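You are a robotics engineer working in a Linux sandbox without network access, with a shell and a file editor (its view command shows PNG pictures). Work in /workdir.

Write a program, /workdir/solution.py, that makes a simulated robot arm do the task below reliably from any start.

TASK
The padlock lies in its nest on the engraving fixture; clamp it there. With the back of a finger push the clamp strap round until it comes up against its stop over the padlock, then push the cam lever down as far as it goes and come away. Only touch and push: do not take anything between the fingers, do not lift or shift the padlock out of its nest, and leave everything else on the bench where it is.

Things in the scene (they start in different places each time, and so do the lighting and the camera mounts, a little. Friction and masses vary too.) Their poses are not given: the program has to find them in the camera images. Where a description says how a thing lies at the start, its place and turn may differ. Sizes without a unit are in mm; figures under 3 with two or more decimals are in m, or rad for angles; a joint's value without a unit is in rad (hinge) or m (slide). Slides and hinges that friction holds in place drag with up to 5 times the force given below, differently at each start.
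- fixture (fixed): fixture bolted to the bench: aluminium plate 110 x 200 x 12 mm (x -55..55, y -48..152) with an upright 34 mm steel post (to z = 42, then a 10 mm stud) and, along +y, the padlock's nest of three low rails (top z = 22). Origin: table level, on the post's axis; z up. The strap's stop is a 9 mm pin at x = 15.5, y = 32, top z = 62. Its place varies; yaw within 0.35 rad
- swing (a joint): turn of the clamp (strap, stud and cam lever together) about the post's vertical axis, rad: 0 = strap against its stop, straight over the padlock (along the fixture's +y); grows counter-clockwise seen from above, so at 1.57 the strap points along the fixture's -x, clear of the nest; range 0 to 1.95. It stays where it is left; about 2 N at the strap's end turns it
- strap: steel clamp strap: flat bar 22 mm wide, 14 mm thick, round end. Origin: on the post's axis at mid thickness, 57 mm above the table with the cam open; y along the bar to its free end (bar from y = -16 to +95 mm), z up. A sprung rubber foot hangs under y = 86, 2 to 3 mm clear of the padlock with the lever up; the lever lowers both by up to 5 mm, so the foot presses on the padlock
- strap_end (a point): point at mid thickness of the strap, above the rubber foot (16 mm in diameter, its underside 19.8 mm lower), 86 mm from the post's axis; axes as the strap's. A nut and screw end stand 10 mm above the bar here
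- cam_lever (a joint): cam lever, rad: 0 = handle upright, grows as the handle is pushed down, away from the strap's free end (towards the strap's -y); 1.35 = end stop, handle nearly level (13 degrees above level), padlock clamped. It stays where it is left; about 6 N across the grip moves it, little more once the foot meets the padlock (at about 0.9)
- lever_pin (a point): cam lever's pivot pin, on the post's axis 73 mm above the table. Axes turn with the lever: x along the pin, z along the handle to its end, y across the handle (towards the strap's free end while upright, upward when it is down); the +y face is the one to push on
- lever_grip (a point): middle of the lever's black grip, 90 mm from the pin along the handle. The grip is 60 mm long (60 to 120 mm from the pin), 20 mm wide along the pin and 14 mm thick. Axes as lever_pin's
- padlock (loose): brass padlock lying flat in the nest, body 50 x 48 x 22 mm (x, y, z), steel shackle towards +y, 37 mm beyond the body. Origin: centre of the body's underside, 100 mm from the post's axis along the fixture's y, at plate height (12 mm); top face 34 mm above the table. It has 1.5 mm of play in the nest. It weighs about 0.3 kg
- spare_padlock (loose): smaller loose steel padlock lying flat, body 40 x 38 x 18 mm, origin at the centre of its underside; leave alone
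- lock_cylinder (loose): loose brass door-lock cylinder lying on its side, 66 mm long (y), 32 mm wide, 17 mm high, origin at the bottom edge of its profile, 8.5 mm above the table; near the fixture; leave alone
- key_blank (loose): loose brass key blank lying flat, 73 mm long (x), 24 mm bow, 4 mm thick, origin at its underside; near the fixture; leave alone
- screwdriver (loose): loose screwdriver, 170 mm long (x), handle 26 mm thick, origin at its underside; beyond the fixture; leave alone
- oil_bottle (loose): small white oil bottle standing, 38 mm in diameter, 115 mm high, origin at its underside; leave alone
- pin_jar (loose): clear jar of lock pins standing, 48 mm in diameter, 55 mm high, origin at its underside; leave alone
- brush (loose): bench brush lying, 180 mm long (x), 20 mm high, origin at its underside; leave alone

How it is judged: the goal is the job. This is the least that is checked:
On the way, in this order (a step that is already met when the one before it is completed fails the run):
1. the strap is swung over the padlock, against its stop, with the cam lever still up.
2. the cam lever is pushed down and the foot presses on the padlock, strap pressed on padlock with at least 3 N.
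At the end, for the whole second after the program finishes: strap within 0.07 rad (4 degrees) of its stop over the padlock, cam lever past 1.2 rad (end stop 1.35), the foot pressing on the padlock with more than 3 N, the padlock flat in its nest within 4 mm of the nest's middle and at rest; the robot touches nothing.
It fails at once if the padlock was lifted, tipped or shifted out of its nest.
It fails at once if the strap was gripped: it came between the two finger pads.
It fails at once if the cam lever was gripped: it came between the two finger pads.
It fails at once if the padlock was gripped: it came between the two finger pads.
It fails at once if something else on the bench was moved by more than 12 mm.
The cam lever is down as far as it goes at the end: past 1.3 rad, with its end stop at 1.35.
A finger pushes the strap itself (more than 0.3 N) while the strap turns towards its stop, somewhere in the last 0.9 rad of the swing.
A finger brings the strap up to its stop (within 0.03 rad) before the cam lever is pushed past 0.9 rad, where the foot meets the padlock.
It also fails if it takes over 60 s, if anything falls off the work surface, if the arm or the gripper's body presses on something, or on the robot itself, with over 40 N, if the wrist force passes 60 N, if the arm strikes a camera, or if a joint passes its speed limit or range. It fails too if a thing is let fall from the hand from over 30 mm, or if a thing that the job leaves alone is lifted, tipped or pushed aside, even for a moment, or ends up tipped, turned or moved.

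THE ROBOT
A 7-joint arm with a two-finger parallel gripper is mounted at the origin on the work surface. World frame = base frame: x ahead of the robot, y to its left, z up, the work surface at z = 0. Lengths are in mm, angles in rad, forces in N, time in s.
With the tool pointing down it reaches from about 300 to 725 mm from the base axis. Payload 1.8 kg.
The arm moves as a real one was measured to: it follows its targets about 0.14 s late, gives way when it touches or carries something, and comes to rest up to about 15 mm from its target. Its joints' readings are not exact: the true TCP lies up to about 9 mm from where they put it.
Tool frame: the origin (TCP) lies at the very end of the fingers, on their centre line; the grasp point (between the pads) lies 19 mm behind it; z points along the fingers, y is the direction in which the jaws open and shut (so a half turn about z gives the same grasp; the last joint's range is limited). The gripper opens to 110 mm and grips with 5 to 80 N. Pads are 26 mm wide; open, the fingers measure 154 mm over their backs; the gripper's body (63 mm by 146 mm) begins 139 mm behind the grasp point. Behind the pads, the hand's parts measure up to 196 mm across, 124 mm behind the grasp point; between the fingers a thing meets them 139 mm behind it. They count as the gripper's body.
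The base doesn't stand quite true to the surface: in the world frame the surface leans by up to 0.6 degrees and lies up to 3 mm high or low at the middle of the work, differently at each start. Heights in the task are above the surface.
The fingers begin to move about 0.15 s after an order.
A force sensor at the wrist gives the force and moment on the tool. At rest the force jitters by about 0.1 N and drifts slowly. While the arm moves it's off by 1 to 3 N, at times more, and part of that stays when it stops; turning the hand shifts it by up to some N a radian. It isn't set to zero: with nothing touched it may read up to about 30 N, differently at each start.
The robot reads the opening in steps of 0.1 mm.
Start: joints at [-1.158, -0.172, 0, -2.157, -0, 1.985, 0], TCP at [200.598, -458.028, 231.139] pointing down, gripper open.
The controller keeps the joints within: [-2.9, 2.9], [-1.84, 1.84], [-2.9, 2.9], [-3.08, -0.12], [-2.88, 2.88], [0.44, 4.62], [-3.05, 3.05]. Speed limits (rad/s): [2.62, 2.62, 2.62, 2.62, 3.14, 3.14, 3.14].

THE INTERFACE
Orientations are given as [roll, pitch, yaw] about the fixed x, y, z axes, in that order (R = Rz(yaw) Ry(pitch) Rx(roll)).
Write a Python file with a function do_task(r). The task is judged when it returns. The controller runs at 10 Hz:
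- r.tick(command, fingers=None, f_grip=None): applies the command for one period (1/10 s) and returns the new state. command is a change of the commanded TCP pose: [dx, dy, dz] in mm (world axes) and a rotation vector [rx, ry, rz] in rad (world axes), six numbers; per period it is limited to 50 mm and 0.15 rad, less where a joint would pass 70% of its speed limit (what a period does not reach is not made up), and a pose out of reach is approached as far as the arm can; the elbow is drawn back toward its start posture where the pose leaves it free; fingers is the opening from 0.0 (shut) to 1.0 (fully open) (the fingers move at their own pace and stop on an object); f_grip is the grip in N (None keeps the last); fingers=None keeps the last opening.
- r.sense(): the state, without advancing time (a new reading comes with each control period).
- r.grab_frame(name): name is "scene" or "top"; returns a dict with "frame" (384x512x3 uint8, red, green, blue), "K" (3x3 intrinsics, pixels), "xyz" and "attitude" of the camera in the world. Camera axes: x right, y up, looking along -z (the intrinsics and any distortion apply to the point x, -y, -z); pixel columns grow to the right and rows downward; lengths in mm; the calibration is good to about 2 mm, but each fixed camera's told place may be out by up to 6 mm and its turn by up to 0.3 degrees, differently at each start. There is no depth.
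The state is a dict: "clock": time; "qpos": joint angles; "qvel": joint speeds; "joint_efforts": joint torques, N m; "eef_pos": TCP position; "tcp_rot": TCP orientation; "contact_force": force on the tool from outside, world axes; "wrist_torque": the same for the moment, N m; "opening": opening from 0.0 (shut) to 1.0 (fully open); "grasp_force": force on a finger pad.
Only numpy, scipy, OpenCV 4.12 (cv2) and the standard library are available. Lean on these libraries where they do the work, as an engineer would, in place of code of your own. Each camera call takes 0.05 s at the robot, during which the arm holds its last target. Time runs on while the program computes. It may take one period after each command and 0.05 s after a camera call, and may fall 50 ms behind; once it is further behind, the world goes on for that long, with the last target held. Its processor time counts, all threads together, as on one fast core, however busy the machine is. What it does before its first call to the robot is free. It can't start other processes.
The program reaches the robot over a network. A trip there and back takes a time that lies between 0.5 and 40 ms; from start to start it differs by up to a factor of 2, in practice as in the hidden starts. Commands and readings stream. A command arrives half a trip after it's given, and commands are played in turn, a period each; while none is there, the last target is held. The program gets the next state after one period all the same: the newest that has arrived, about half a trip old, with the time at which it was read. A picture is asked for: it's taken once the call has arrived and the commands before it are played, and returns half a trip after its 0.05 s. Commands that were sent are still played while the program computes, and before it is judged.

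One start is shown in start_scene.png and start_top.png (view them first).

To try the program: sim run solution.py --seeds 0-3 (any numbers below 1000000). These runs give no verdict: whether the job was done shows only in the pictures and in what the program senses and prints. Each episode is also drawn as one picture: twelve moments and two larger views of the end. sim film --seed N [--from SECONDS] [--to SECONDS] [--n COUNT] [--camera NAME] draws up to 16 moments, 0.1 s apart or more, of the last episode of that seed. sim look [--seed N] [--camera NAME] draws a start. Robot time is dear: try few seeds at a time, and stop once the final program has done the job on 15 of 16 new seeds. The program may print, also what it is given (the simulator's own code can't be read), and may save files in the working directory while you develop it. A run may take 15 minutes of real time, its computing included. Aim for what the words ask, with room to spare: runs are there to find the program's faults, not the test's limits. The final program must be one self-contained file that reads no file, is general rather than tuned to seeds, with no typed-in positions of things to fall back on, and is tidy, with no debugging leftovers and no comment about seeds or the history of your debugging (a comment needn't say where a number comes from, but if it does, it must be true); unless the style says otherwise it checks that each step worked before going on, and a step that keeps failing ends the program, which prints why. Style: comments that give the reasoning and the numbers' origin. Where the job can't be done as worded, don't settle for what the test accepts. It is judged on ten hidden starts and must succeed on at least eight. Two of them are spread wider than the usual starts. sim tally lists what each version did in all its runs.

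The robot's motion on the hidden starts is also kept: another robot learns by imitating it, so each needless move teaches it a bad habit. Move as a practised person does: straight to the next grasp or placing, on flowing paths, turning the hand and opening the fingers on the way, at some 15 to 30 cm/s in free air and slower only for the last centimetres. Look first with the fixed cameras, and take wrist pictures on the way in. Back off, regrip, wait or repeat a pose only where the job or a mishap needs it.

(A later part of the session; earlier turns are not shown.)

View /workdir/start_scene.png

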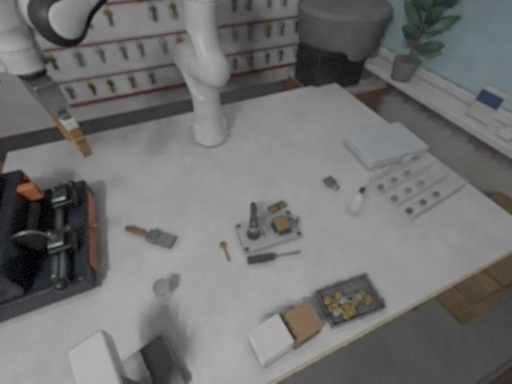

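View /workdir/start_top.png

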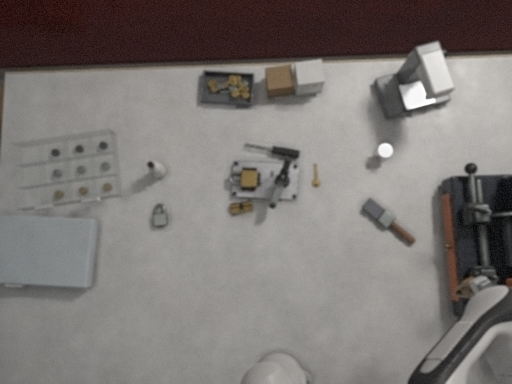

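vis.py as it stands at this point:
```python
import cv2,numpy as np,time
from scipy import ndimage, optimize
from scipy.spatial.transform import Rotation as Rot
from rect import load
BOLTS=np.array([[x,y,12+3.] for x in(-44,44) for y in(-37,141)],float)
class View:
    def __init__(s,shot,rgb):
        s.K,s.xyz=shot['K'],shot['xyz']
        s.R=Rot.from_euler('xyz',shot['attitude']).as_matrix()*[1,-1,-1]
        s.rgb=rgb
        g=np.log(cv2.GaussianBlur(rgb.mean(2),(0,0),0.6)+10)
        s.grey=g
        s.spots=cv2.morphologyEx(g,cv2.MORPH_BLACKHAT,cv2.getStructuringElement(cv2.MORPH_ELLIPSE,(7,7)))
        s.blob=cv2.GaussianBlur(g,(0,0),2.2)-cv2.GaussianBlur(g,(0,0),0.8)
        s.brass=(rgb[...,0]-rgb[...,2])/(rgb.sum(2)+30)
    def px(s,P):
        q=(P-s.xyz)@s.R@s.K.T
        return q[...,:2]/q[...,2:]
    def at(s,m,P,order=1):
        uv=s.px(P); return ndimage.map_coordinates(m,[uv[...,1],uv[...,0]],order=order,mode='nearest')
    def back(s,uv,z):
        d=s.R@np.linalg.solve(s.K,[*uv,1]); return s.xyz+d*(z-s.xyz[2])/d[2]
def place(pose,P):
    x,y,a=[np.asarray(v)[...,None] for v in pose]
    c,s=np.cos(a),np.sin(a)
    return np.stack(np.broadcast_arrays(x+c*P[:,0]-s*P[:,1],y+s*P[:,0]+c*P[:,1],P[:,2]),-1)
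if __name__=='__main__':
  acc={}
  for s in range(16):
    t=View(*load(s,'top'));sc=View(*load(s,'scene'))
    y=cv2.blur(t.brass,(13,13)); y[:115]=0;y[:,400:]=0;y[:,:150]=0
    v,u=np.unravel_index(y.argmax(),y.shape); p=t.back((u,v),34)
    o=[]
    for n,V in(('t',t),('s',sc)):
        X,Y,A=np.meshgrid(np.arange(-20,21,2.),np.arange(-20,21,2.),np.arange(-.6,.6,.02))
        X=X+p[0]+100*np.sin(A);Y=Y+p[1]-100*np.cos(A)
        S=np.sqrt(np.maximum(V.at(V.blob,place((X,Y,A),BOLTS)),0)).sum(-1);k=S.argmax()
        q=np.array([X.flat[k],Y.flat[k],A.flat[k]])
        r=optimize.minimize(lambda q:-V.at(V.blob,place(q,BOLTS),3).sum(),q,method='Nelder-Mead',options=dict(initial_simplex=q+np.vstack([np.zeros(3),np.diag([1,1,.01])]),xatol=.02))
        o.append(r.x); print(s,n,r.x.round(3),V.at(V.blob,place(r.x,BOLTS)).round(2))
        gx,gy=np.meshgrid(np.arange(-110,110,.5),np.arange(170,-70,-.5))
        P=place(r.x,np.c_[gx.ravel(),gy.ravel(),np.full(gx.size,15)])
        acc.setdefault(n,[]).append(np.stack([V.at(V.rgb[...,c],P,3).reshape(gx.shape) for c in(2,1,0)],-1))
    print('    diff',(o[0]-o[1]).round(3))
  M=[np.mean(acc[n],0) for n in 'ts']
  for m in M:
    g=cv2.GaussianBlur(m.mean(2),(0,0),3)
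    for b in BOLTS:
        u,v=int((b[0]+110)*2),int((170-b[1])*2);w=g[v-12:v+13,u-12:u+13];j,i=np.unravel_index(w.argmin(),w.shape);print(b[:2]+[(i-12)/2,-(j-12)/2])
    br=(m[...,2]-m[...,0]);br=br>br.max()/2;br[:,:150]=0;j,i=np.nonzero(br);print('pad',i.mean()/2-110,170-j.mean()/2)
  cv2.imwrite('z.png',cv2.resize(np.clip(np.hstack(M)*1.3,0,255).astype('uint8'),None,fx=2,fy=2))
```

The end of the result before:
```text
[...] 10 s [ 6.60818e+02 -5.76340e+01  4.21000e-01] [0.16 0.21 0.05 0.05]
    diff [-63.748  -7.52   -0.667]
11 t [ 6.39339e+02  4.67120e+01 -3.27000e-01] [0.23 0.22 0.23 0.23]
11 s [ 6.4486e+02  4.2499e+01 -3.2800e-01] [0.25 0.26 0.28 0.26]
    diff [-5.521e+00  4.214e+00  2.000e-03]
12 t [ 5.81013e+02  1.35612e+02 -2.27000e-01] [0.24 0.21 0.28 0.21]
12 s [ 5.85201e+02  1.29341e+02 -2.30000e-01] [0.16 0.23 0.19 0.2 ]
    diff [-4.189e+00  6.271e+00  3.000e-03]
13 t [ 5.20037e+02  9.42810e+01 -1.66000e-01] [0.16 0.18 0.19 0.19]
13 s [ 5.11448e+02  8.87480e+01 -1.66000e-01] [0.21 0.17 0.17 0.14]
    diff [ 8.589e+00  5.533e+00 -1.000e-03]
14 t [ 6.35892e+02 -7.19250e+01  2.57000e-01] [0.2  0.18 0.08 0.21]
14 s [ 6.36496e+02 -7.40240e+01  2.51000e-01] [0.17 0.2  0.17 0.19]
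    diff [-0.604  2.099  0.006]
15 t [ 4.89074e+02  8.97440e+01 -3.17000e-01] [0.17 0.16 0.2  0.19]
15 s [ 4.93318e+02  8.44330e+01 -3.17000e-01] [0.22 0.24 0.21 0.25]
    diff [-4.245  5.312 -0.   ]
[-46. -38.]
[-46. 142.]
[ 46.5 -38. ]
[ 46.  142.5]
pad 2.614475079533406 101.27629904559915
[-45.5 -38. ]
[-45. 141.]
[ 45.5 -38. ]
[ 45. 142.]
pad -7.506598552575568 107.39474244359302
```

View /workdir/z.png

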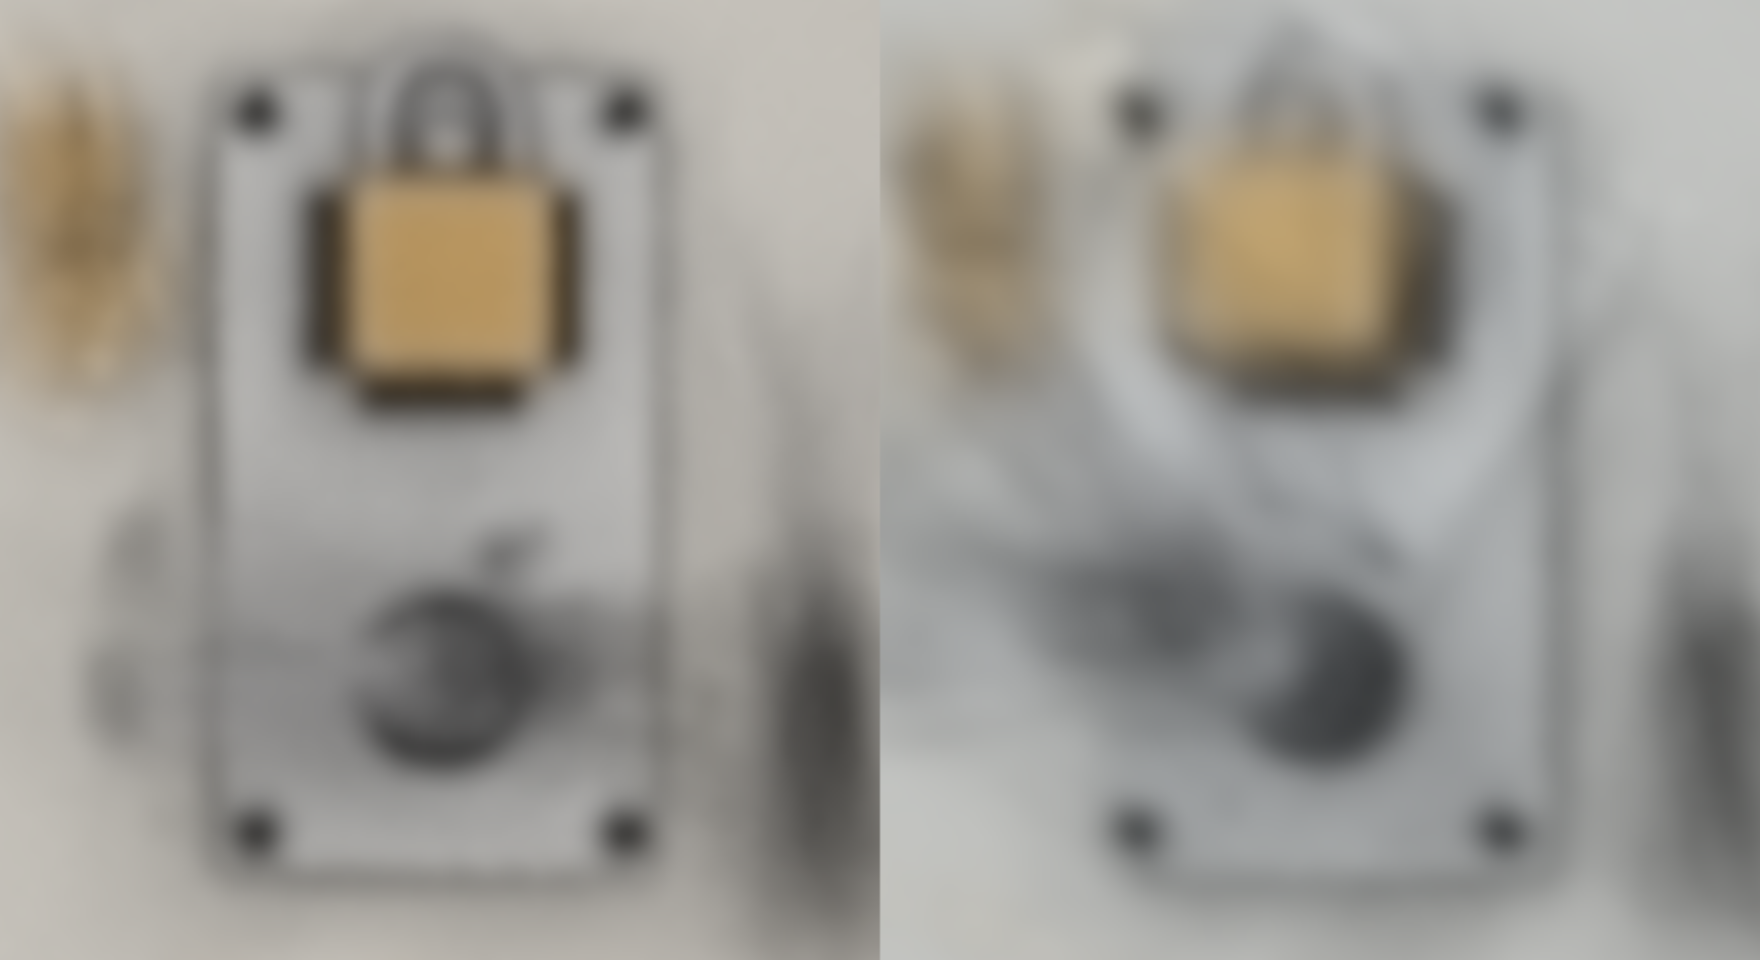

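```bash
cd /workdir; cat > part_vis.py <<'E'
import cv2
import numpy as np
from scipy import interpolate, ndimage, optimize
from scipy.spatial.transform import Rotation

# ---- Fixture frame: origin on the post's axis at table level, +y to the nest. mm.
# Measured in rectified pictures: the four dark bolt heads and the post's dark foot.
BOLTS = np.array([[x, y, 14.0] for x in (-45.5, 45.5) for y in (-38, 142)])
# From the task's description.
PADLOCK_TOP = np.array([0.0, 100.0, 34.0])
NUT_RADIUS, NUT_Z = 86.0, 70.0
STRAP_HALF_WIDTH = 11.0
PIN_Z = 73.0
LEVER_HALF_THICKNESS = 7.0
LEVER_STOP = 1.35


class Failure(Exception):
    """A step did not work; the message says why."""


def place(pose, points):
    """Fixture points (n, 3) in the world, for one pose (x, y, yaw) or arrays of them."""
    x, y, yaw = (np.asarray(v, float)[..., None] for v in pose)
    px, py, pz = np.atleast_2d(points).T
    c, s = np.cos(yaw), np.sin(yaw)
    return np.stack(np.broadcast_arrays(x + c * px - s * py, y + s * px + c * py, pz), -1)


class View:
    """One camera's picture, as feature maps that can be read at world points."""

    def __init__(self, r, name):
        # Two frames averaged: the bolts are 3 pixels across and the pictures are noisy.
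        shots = [r.grab_frame(name) for _ in range(2)]
        rgb = np.mean([s["frame"] for s in shots], axis=0, dtype=np.float32)
        self.K, self.origin = np.asarray(shots[0]["K"]), np.asarray(shots[0]["xyz"])
        self.R = Rotation.from_euler("xyz", shots[0]["attitude"]).as_matrix() * [1, -1, -1]
        # Logarithms and ratios make the maps independent of the lighting's strength.
        grey = np.log(rgb.mean(axis=2) + 10)
        self.grey = cv2.GaussianBlur(grey, (0, 0), 0.7)
        self.spot = cv2.GaussianBlur(grey, (0, 0), 2.3) - cv2.GaussianBlur(grey, (0, 0), 1.0)
        brass = (rgb[..., 0] - rgb[..., 2]) / (rgb.sum(axis=2) + 30)
        self.brass = cv2.GaussianBlur(brass - np.median(brass[::4, ::4]), (0, 0), 0.7)

    def read(self, feature, points):
        q = (points - self.origin) @ self.R @ self.K.T
        rows_cols = [q[..., 1] / q[..., 2], q[..., 0] / q[..., 2]]
        return ndimage.map_coordinates(feature, rows_cols, order=1, mode="nearest")

    def on_plane(self, col, row, z):
        ray = self.R @ np.linalg.solve(self.K, [col, row, 1.0])
        return self.origin + ray * (z - self.origin[2]) / ray[2]


def fixture_score(view, pose):
    """How well a pose explains the picture: four dark bolts and a brass square."""
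    square = np.array([[x, y, 0] for x in (-1, 0, 1) for y in (-1, 0, 1) if x or y])
    # The root favours four fair spots over one very dark thing.
    bolts = np.sqrt(np.clip(view.read(view.spot, place(pose, BOLTS)), 0, 0.3)).mean(-1)
    inside, outside = (
        np.clip(view.read(view.brass, place(pose, PADLOCK_TOP + half * square)), 0, 0.15).mean(-1)
        for half in (18, 36))
    return bolts + 3 * (inside - outside)


def best_pose(view, padlock_xy, spread, yaws):
    """Grid search round a guess of the padlock's place, then a local refinement."""
    steps = np.arange(-spread, spread + 1, 3.0)
    dx, dy, yaw = (g.ravel() for g in np.meshgrid(steps, steps, yaws))
    poses = np.array([padlock_xy[0] + dx + PADLOCK_TOP[1] * np.sin(yaw),
                      padlock_xy[1] + dy - PADLOCK_TOP[1] * np.cos(yaw), yaw])
    scores = fixture_score(view, poses)
    return scores.max(), poses[:, scores.argmax()]


def refine(view, pose):
    simplex = pose + np.vstack([np.zeros(3), np.diag([1.5, 1.5, 0.015])])
    fit = optimize.minimize(lambda p: -fixture_score(view, p), pose, method="Nelder-Mead",
                            options=dict(initial_simplex=simplex, xatol=0.1, fatol=1e-3))
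    return -fit.fun, fit.x


def find_fixture(top):
    """The fixture's pose as the top camera sees it; every brass patch in reach is tried."""
    patch = cv2.blur(np.minimum(top.brass, 0.2), (13, 13))   # the padlock is 17 pixels wide
    peaks = (patch == cv2.dilate(patch, np.ones((11, 11)))) & (patch > 0.05)
    places = [top.on_plane(col, row, PADLOCK_TOP[2])[:2] for row, col in np.argwhere(peaks)]
    yaws = np.arange(-0.8, 0.81, 0.04)                       # over twice the stated 0.35 rad
    fits = [best_pose(top, p, 6, yaws) for p in places if 250 < np.hypot(*p) < 850]
    if not fits:
        raise Failure("no brass padlock in the top picture")
    return refine(top, max(fits, key=lambda fit: fit[0])[1])


def find_again(view, pose):
    """The same fixture in another camera, which may disagree by some 20 mm but not in yaw."""
    guess = best_pose(view, place(pose, PADLOCK_TOP)[0], 24, [pose[2]])[1]
    return refine(view, guess)


def strap_point(swing, along, across, z):
    """A point of the strap's frame in the fixture's frame."""
    c, s = np.cos(swing), np.sin(swing)
    return np.stack(np.broadcast_arrays(c * across - s * along, s * across + c * along, z), -1)


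def find_swing(view, pose):
    """The strap's angle, from the dark nut on its end."""
    swings = np.arange(0.5, 2.05, 0.01)
    spot = view.read(view.spot, place(pose, strap_point(swings, NUT_RADIUS, 0, NUT_Z)))
    return spot.max(), swings[spot.argmax()]
E
cat > tv.py <<'E'
from part_vis import *
import pickle,time,sys,glob
class R:
    def __init__(s,k): s.d=pickle.load(open(f'data/s{k}.pkl','rb'));s.i=0
    def grab_frame(s,n): s.i+=1; return s.d[n][s.i%4]
np.set_printoptions(suppress=True,precision=3,linewidth=200)
for k in range(16):
    r=R(k);t=time.process_time();T=View(r,'top');S=View(r,'scene')
    a,p=find_fixture(T);b,q=find_again(S,p)
    print(k,round(a,2),p,round(b,2),q-p,np.array(find_swing(T,p)),np.array(find_swing(S,q)),round(time.process_time()-t,2))
E
python3 tv.py
cat part_vis.py > probe.py; cat >> probe.py <<'E'
import pickle
def down(yaw): return Rotation.from_euler('xyz',[np.pi,0,yaw])
def do_task(r):
    T=View(r,'top');_,p=find_fixture(T)
    s=r.sense();c=s['eef_pos'].copy();Rc=Rotation.from_euler('xyz',s['tcp_rot']);L=[];F=[]
    def go(P,R,n,hold):
        nonlocal c,Rc
        c0=c.copy();R0=Rc;rv=(R*R0.inv()).as_rotvec()
        for i in range(1,n+hold+1):
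            u=min(i/n,1);u=u*u*(3-2*u);cn=c0+(np.array(P)-c0)*u;Rn=Rotation.from_rotvec(rv*u)*R0
            s=r.tick(np.r_[cn-c,(Rn*Rc.inv()).as_rotvec()],0.0);c,Rc=cn,Rn
            L.append(np.r_[s['clock'],c,s['eef_pos']-c,(Rotation.from_euler('xyz',s['tcp_rot'])*Rc.inv()).as_rotvec(),s['contact_force'],s['opening']])
        F.append((r.sense(),r.grab_frame('scene'),r.grab_frame('top')))
    go([420,-150,160],down(0),20,6)
    go([420,-150,60],down(-0.45),10,6)
    go([700,-200,300],down(-0.45),20,6)
    go([700,-200,300],down(-0.45-1.57),20,6)
    pickle.dump((L,F),open('probe.pkl','wb'))
    np.set_printoptions(suppress=True,precision=2,linewidth=200,threshold=100000);print(np.array(L))
E
sim run probe.py --seeds 0
```

```text
0 0.89 [564.044  53.366  -0.348] 0.52 [-14.673   3.342   0.008] [0.434 1.7  ] [0.224 1.71 ] 0.05
1 0.91 [650.38   90.211   0.305] 0.69 [  8.779 -11.577  -0.002] [0.33 1.35] [0.197 1.34 ] 0.05
2 0.94 [524.573 -32.236  -0.285] 0.85 [-4.237  3.297 -0.003] [0.428 1.52 ] [0.268 1.52 ] 0.04
3 0.87 [529.588  10.01    0.061] 0.74 [ 2.178  1.197 -0.004] [0.381 1.18 ] [0.175 0.65 ] 0.04
4 0.88 [570.635 -74.578  -0.299] 0.66 [-7.989 -0.861  0.   ] [0.371 1.5  ] [0.204 1.52 ] 0.06
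5 0.93 [551.199 125.531  -0.165] 0.63 [-0.556 -9.672 -0.129] [0.361 1.16 ] [0.513 1.09 ] 0.07
6 0.78 [655.418  65.682  -0.091] 0.72 [1.751 3.739 0.002] [0.265 1.81 ] [0.222 1.8  ] 0.06
7 0.87 [617.925 128.874  -0.189] 0.74 [-7.349  6.229 -0.016] [0.384 1.33 ] [0.23 1.34] 0.04
8 0.89 [532.397  82.749   0.198] 0.66 [10.024  1.203 -0.002] [0.378 1.69 ] [0.255 1.75 ] 0.15
9 0.87 [ 565.531 -111.265    0.191] 0.78 [-8.255  0.599  0.004] [0.455 1.59 ] [0.362 1.61 ] 0.04
10 0.83 [597.824 -65.159  -0.245] 0.57 [ 1.837  3.769 -0.002] [0.282 1.49 ] [0.103 1.48 ] 0.04
11 0.87 [639.185  46.723  -0.33 ] 0.87 [ 4.797 -4.523 -0.005] [0.422 1.21 ] [0.29 1.18] 0.06
12 0.91 [580.312 135.739  -0.231] 0.75 [ 4.857 -7.666 -0.004] [0.364 1.33 ] [0.184 1.07 ] 0.06
13 0.82 [520.317  93.273  -0.164] 0.72 [-8.967 -6.336 -0.013] [0.285 1.18 ] [0.22 1.14] 0.05
14 0.88 [635.602 -72.155   0.255] 0.71 [ 1.173 -1.995 -0.002] [0.317 1.54 ] [0.225 1.55 ] 0.04
15 0.82 [488.875  89.749  -0.312] 0.77 [ 4.016 -6.971 -0.014] [0.279 1.49 ] [0.287 1.3  ] 0.05
seed 0: ran (11.37 s)
  peaks (forces smoothed over 0.04 s; joint_speed as a share of its limit): {'wrist_N': 1.06, 'joint_speed': 0.5}
  printed:
    [[   0.23  202.16 -455.72  230.75   -1.58   -2.23    0.52   -0.     -0.     -0.01    2.5     4.59   -7.87    1.  ]
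     [   0.33  206.72 -449.33  229.27   -5.64   -8.2     1.79    0.      0.     -0.03    1.83    4.3    -7.06    0.96]
     [   0.42  213.9  -439.24  226.94  -10.25  -15.67    2.64    0.      0.     -0.06    0.83    3.86   -6.36    0.65]
     [   0.53  223.39 -425.92  223.85  -13.98  -22.83    2.38    0.01    0.01   -0.08    1.54    4.01   -8.99    0.28]
     [   0.62  234.86 -409.83  220.13  -16.47  -29.1     1.75    0.01    0.01   -0.1     0.55    4.37   -8.37    0.04]
     [   0.72  247.97 -391.43  215.87  -18.14  -34.2     1.61    0.01    0.02   -0.11    0.39    2.19   -7.85    0.  ]
     [   0.82  262.4  -371.19  211.19  -19.35  -37.72    2.19    0.01    0.02   -0.12    0.39    3.3    -7.39    0.  ]
     [   0.93  277.81 -349.55  206.18  -19.88  -39.57    3.21    0.01    0.02   -0.13    1.5     3.45   -9.15    0.  ]
     [   1.02  293.88 -326.99  200.96  -20.2   -40.28    4.22    0.01    0.02   -0.14    4.19    5.49   -7.59    0.  ]
     [   1.12  310.29 -303.98  195.63  -20.41  -40.19    4.93    0.01    0.02   -0.14    1.53    5.34   -7.61    0.  ]
     [   1.23  326.69 -280.96  190.31  -20.47  -39.47    5.19    0.01    0.02   -0.15    2.26    4.83   -7.72    0.  ]
     [   1.32  342.76 -258.4   185.09  -20.28  -38.18    5.09    0.01    0.02   -0.14    0.2     4.83   -8.23    0.  ]
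     [   1.43  358.18 -236.77  180.08  -19.78  -36.36    4.69    0.      0.02   -0.14    1.87    3.95   -9.95    0.  ]
     [   1.52  372.6  -216.52  175.39  -18.92  -34.02    4.17    0.      0.02   -0.13    0.83    5.6    -7.47    0.  ]
     [   1.62  385.71 -198.12  171.14  -18.2   -30.97    4.21   -0.      0.02   -0.13    1.93    5.86   -6.27    0.  ]
     [   1.73  397.18 -182.03  167.41  -17.57  -27.28    4.98   -0.01    0.02   -0.11    2.51    5.75   -8.33    0.  ]
     [   1.82  406.67 -168.71  164.33  -16.71  -23.07    6.14   -0.01    0.01   -0.1     1.53    5.07   -7.52    0.  ]
     [   1.93  413.86 -158.62  162.    -14.99  -18.39    6.83   -0.01    0.01   -0.08    3.06    5.28   -7.38    0.  ]
     [   2.02  418.41 -152.23  160.52  -12.24  -12.93    6.     -0.02    0.01   -0.06    2.34    5.1    -8.      0.  ]
     [   2.12  420.   -150.    160.     -8.82   -6.57    3.73   -0.01    0.01   -0.04    0.83    5.02   -7.51    0.  ]
     [   2.23  420.   -150.    160.     -6.1    -1.52    1.28   -0.01    0.01   -0.02    0.94    4.53   -7.55    0.  ]
     [   2.33  420.   -150.    160.     -5.12    0.49   -0.16   -0.01    0.01   -0.02    1.46    4.71   -7.68    0.  ]
     [   2.42  420.   -150.    160.     -5.01    0.66   -0.51   -0.01    0.01   -0.01    1.15    4.26   -8.08    0.  ]
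     [   2.52  420.   -150.    160.     -5.04    0.3    -0.29   -0.01    0.01   -0.01    0.91    3.86   -7.8     0.  ]
     [   2.62  420.   -150.    160.     -4.95    0.26   -0.03   -0.01    0.01   -0.01    1.39    3.75   -7.77    0.  ]
     [   2.73  420.   -150.    160.     -4.71    0.65    0.2    -0.      0.01   -0.01    1.3     4.26   -8.36    0.  ]
     [   2.96  420.   -150.    157.2    -4.22    1.64    3.26   -0.      0.     -0.      1.24    4.32   -7.53    0.  ]
     [   3.06  420.   -150.    149.6    -3.68    1.49   10.28    0.      0.      0.03    1.29    4.31   -7.04    0.  ]
     [   3.16  420.   -150.    138.4    -2.21    0.61   18.65    0.     -0.      0.07    0.83    4.04   -7.29    0.  ]
     [   3.26  420.   -150.    124.8    -0.76   -0.07   24.92    0.     -0.      0.09    2.08    4.29   -6.44    0.  ]
     [   3.36  420.   -150.    110.      0.03    0.02   27.83    0.     -0.01    0.11    1.38    2.97   -7.52    0.  ]
     [   3.46  420.   -150.     95.2     0.2     0.63   27.78    0.01   -0.01    0.11    1.54    4.49   -7.11    0.  ]
     [   3.56  420.   -150.     81.6    -0.12    0.99   25.5     0.01   -0.01    0.11    2.26    2.61   -8.36    0.  ]
     [   3.66  420.   -150.     70.4    -0.59    1.13   21.44    0.01   -0.      0.1     0.49    3.9    -8.78    0.  ]
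     [   3.76  420.   -150.     62.8    -0.94    1.41   15.69    0.01   -0.      0.08    2.06    4.1    -7.33    0.  ]
     [   3.86  420.   -150.     60.     -1.1     1.97    8.12    0.01    0.      0.05    1.84    4.53   -8.43    0.  ]
     [   3.96  420.   -150.     60.     -1.09    2.58    1.76    0.01    0.      0.03    1.39    4.95   -8.6     0.  ]
     [   4.06  420.   -150.     60.     -0.99    2.82   -0.66    0.02    0.      0.02    1.72    4.5    -7.7     0.  ]
     [   4.16  420.   -150.     60.     -0.84    2.72   -0.72    0.02    0.      0.01    1.63    3.92   -7.72    0.  ]
     [   4.26  420.   -150.     60.     -0.73    2.63   -0.65    0.02    0.      0.01    1.86    4.37   -7.64    0.  ]
     [   4.36  420.   -150.     60.     -0.69    2.61   -0.6     0.02    0.      0.01    1.69    4.64   -7.72    0.  ]
     [   4.46  420.   -150.     60.     -0.68    2.62   -0.56    0.02    0.      0.01    1.64    4.56   -7.64    0.  ]
     [   4.69  422.03 -150.36   61.74   -2.64    3.06   -2.24    0.02    0.      0.01    1.5     4.48   -7.65    0.  ]
     [   4.79  427.84 -151.4    66.72   -8.32    4.1    -7.13    0.02    0.      0.01    1.2     4.39   -8.12    0.  ]
     [   4.89  437.01 -153.04   74.58  -14.86    5.17  -13.19    0.01   -0.      0.01    1.12    4.33   -8.18    0.  ]
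     [   4.99  449.12 -155.2    84.96  -20.79    6.22  -17.87    0.01   -0.01    0.01    2.03    4.43   -8.43    0.  ]
     [   5.09  463.75 -157.81   97.5   -26.41    7.52  -20.29    0.01   -0.01    0.01    0.22    4.74   -9.72    0.  ]
     [   5.19  480.48 -160.8   111.84  -30.78    8.7   -21.21    0.01   -0.01    0.01    0.39    2.65   -8.81    0.  ]
     [   5.29  498.89 -164.09  127.62  -34.16    9.75  -21.73    0.01   -0.02    0.01    1.86    3.46   -8.61    0.  ]
     [   5.39  518.56 -167.6   144.48  -36.88   10.67  -22.42    0.01   -0.02    0.01    0.33    5.7    -9.09    0.  ]
     [   5.49  539.07 -171.26  162.06  -39.02   11.46  -23.27    0.01   -0.02    0.01    0.66    3.7    -6.69    0.  ]
     [   5.59  560.   -175.    180.    -40.54   12.08  -24.06    0.01   -0.02    0.01    0.04    5.53   -6.87    0.  ]
     [   5.69  580.93 -178.74  197.94  -41.38   12.53  -24.52    0.01   -0.02    0.01    2.09    4.89   -5.83    0.  ]
     [   5.79  601.44 -182.4   215.52  -41.54   12.8   -24.48    0.01   -0.02    0.01    1.92    2.72   -6.61    0.  ]
     [   5.89  621.11 -185.91  232.38  -41.05   12.89  -23.9     0.01   -0.02    0.01    1.49    2.68   -6.26    0.  ]
     [   5.99  639.52 -189.2   248.16  -39.89   12.79  -22.78    0.01   -0.02    0.01    3.24    5.42   -6.95    0.  ]
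     [   6.09  656.25 -192.19  262.5   -38.06   12.48  -21.13    0.01   -0.01    0.02    2.38    5.22   -7.47    0.  ]
     [   6.19  670.88 -194.8   275.04  -35.5    11.96  -18.97    0.01   -0.01    0.02    1.35    3.54   -7.04    0.  ]
     [   6.29  682.99 -196.96  285.42  -32.16   11.21  -16.28    0.02   -0.01    0.02    0.4     2.91   -6.59    0.  ]
     [   6.39  692.16 -198.6   293.28  -27.94   10.22  -13.04    0.02   -0.01    0.02    1.73    4.17   -7.56    0.  ]
     [   6.49  697.97 -199.64  298.26  -22.7     8.99   -9.29    0.02   -0.      0.02    0.86    4.48   -8.38    0.  ]
     [   6.59  700.   -200.    300.    -16.04    7.48   -5.24    0.02    0.      0.02    1.56    4.     -7.78    0.  ]
     [   6.69  700.   -200.    300.     -9.35    5.97   -3.08    0.02    0.      0.02    3.16    4.52   -6.69    0.  ]
     [   6.79  700.   -200.    300.     -4.6     4.62   -3.86    0.02    0.      0.02    1.75    4.08   -7.75    0.  ]
     [   6.89  700.   -200.    300.     -1.98    3.6    -5.26    0.02    0.      0.02    1.85    4.25   -7.13    0.  ]
     [   6.99  700.   -200.    300.     -0.89    2.89   -5.72    0.02   -0.      0.01    1.86    4.52   -7.62    0.  ]
     [   7.09  700.   -200.    300.     -0.66    2.38   -5.13    0.01   -0.      0.01    1.21    4.77   -7.64    0.  ]
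     [   7.19  700.   -200.    300.     -0.74    1.97   -4.18    0.01   -0.      0.01    1.57    4.73   -7.17    0.  ]
     [   7.42  700.   -200.    300.     -0.83    1.35   -3.37    0.01   -0.      0.02    1.41    4.71   -7.9     0.  ]
     [   7.53  700.   -200.    300.     -1.      0.78   -3.41    0.01   -0.      0.05    1.78    4.87   -7.87    0.  ]
     [   7.62  700.   -200.    300.     -1.28   -0.18   -3.48    0.      0.      0.08    1.3     4.73   -8.48    0.  ]
     [   7.72  700.   -200.    300.     -1.6    -1.29   -3.56    0.      0.      0.1     1.04    5.07   -8.24    0.  ]
     [   7.83  700.   -200.    300.     -1.94   -2.45   -3.64   -0.      0.      0.13    1.98    5.14   -8.11    0.  ]
     [   7.92  700.   -200.    300.     -2.06   -2.83   -3.72   -0.01    0.      0.15    1.52    5.95   -6.66    0.  ]
     [   8.03  700.   -200.    300.     -2.05   -2.74   -3.76   -0.01    0.      0.17    1.83    4.8    -8.55    0.  ]
     [   8.12  700.   -200.    300.     -2.03   -2.63   -3.78   -0.01    0.      0.18    1.24    4.82   -7.2     0.  ]
     [   8.22  700.   -200.    300.     -2.01   -2.57   -3.78   -0.01    0.      0.19    1.7     5.19   -6.96    0.  ]
     [   8.32  700.   -200.    300.     -2.     -2.52   -3.77   -0.01    0.      0.2     2.3     3.13   -7.07    0.  ]
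     [   8.43  700.   -200.    300.     -1.97   -2.47   -3.7    -0.01    0.      0.2     2.2     4.24   -7.14    0.  ]
     [   8.53  700.   -200.    300.     -1.94   -2.42   -3.61   -0.01    0.      0.2     2.17    5.75   -8.32    0.  ]
     [   8.62  700.   -200.    300.     -1.9    -2.39   -3.5    -0.01    0.      0.19    2.67    3.1    -8.48    0.  ]
     [   8.72  700.   -200.    300.     -1.87   -2.37   -3.38   -0.01    0.      0.18    3.78    4.66   -6.93    0.  ]
     [   8.82  700.   -200.    300.     -1.84   -2.37   -3.25   -0.01    0.      0.17    2.76    4.84   -9.13    0.  ]
     [   8.93  700.   -200.    300.     -1.83   -2.4    -3.15   -0.01    0.      0.16    2.15    4.14   -7.06    0.  ]
     [   9.03  700.   -200.    300.     -1.82   -2.46   -3.1    -0.01    0.      0.14    2.91    4.07   -6.86    0.  ]
     [   9.12  700.   -200.    300.     -1.83   -2.54   -3.09   -0.01    0.      0.11    3.23    4.19   -7.1     0.  ]
     [   9.22  700.   -200.    300.     -1.86   -2.65   -3.11   -0.01    0.      0.09    2.71    4.01   -8.46    0.  ]
     [   9.32  700.   -200.    300.     -1.88   -2.69   -3.13   -0.01    0.      0.06    3.4     4.35   -7.75    0.  ]
     [   9.43  700.   -200.    300.     -1.87   -2.7    -3.12   -0.01    0.      0.03    3.11    4.31   -7.33    0.  ]
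     [   9.53  700.   -200.    300.     -1.87   -2.69   -3.13   -0.01    0.      0.02    3.25    4.18   -7.98    0.  ]
     [   9.62  700.   -200.    300.     -1.87   -2.7    -3.13   -0.01    0.      0.02    3.41    4.2    -7.54    0.  ]
     [   9.72  700.   -200.    300.     -1.87   -2.69   -3.13   -0.01    0.      0.02    2.94    4.06   -7.95    0.  ]
     [   9.82  700.   -200.    300.     -1.86   -2.66   -3.12   -0.01    0.      0.02    3.25    3.88   -7.91    0.  ]
     [   9.93  700.   -200.    300.     -1.75   -2.26   -3.14   -0.01    0.      0.02    3.25    4.07   -7.97    0.  ]]
seed 0 drawn, picture: /workdir/pics/film_17_0.png
1 run
```

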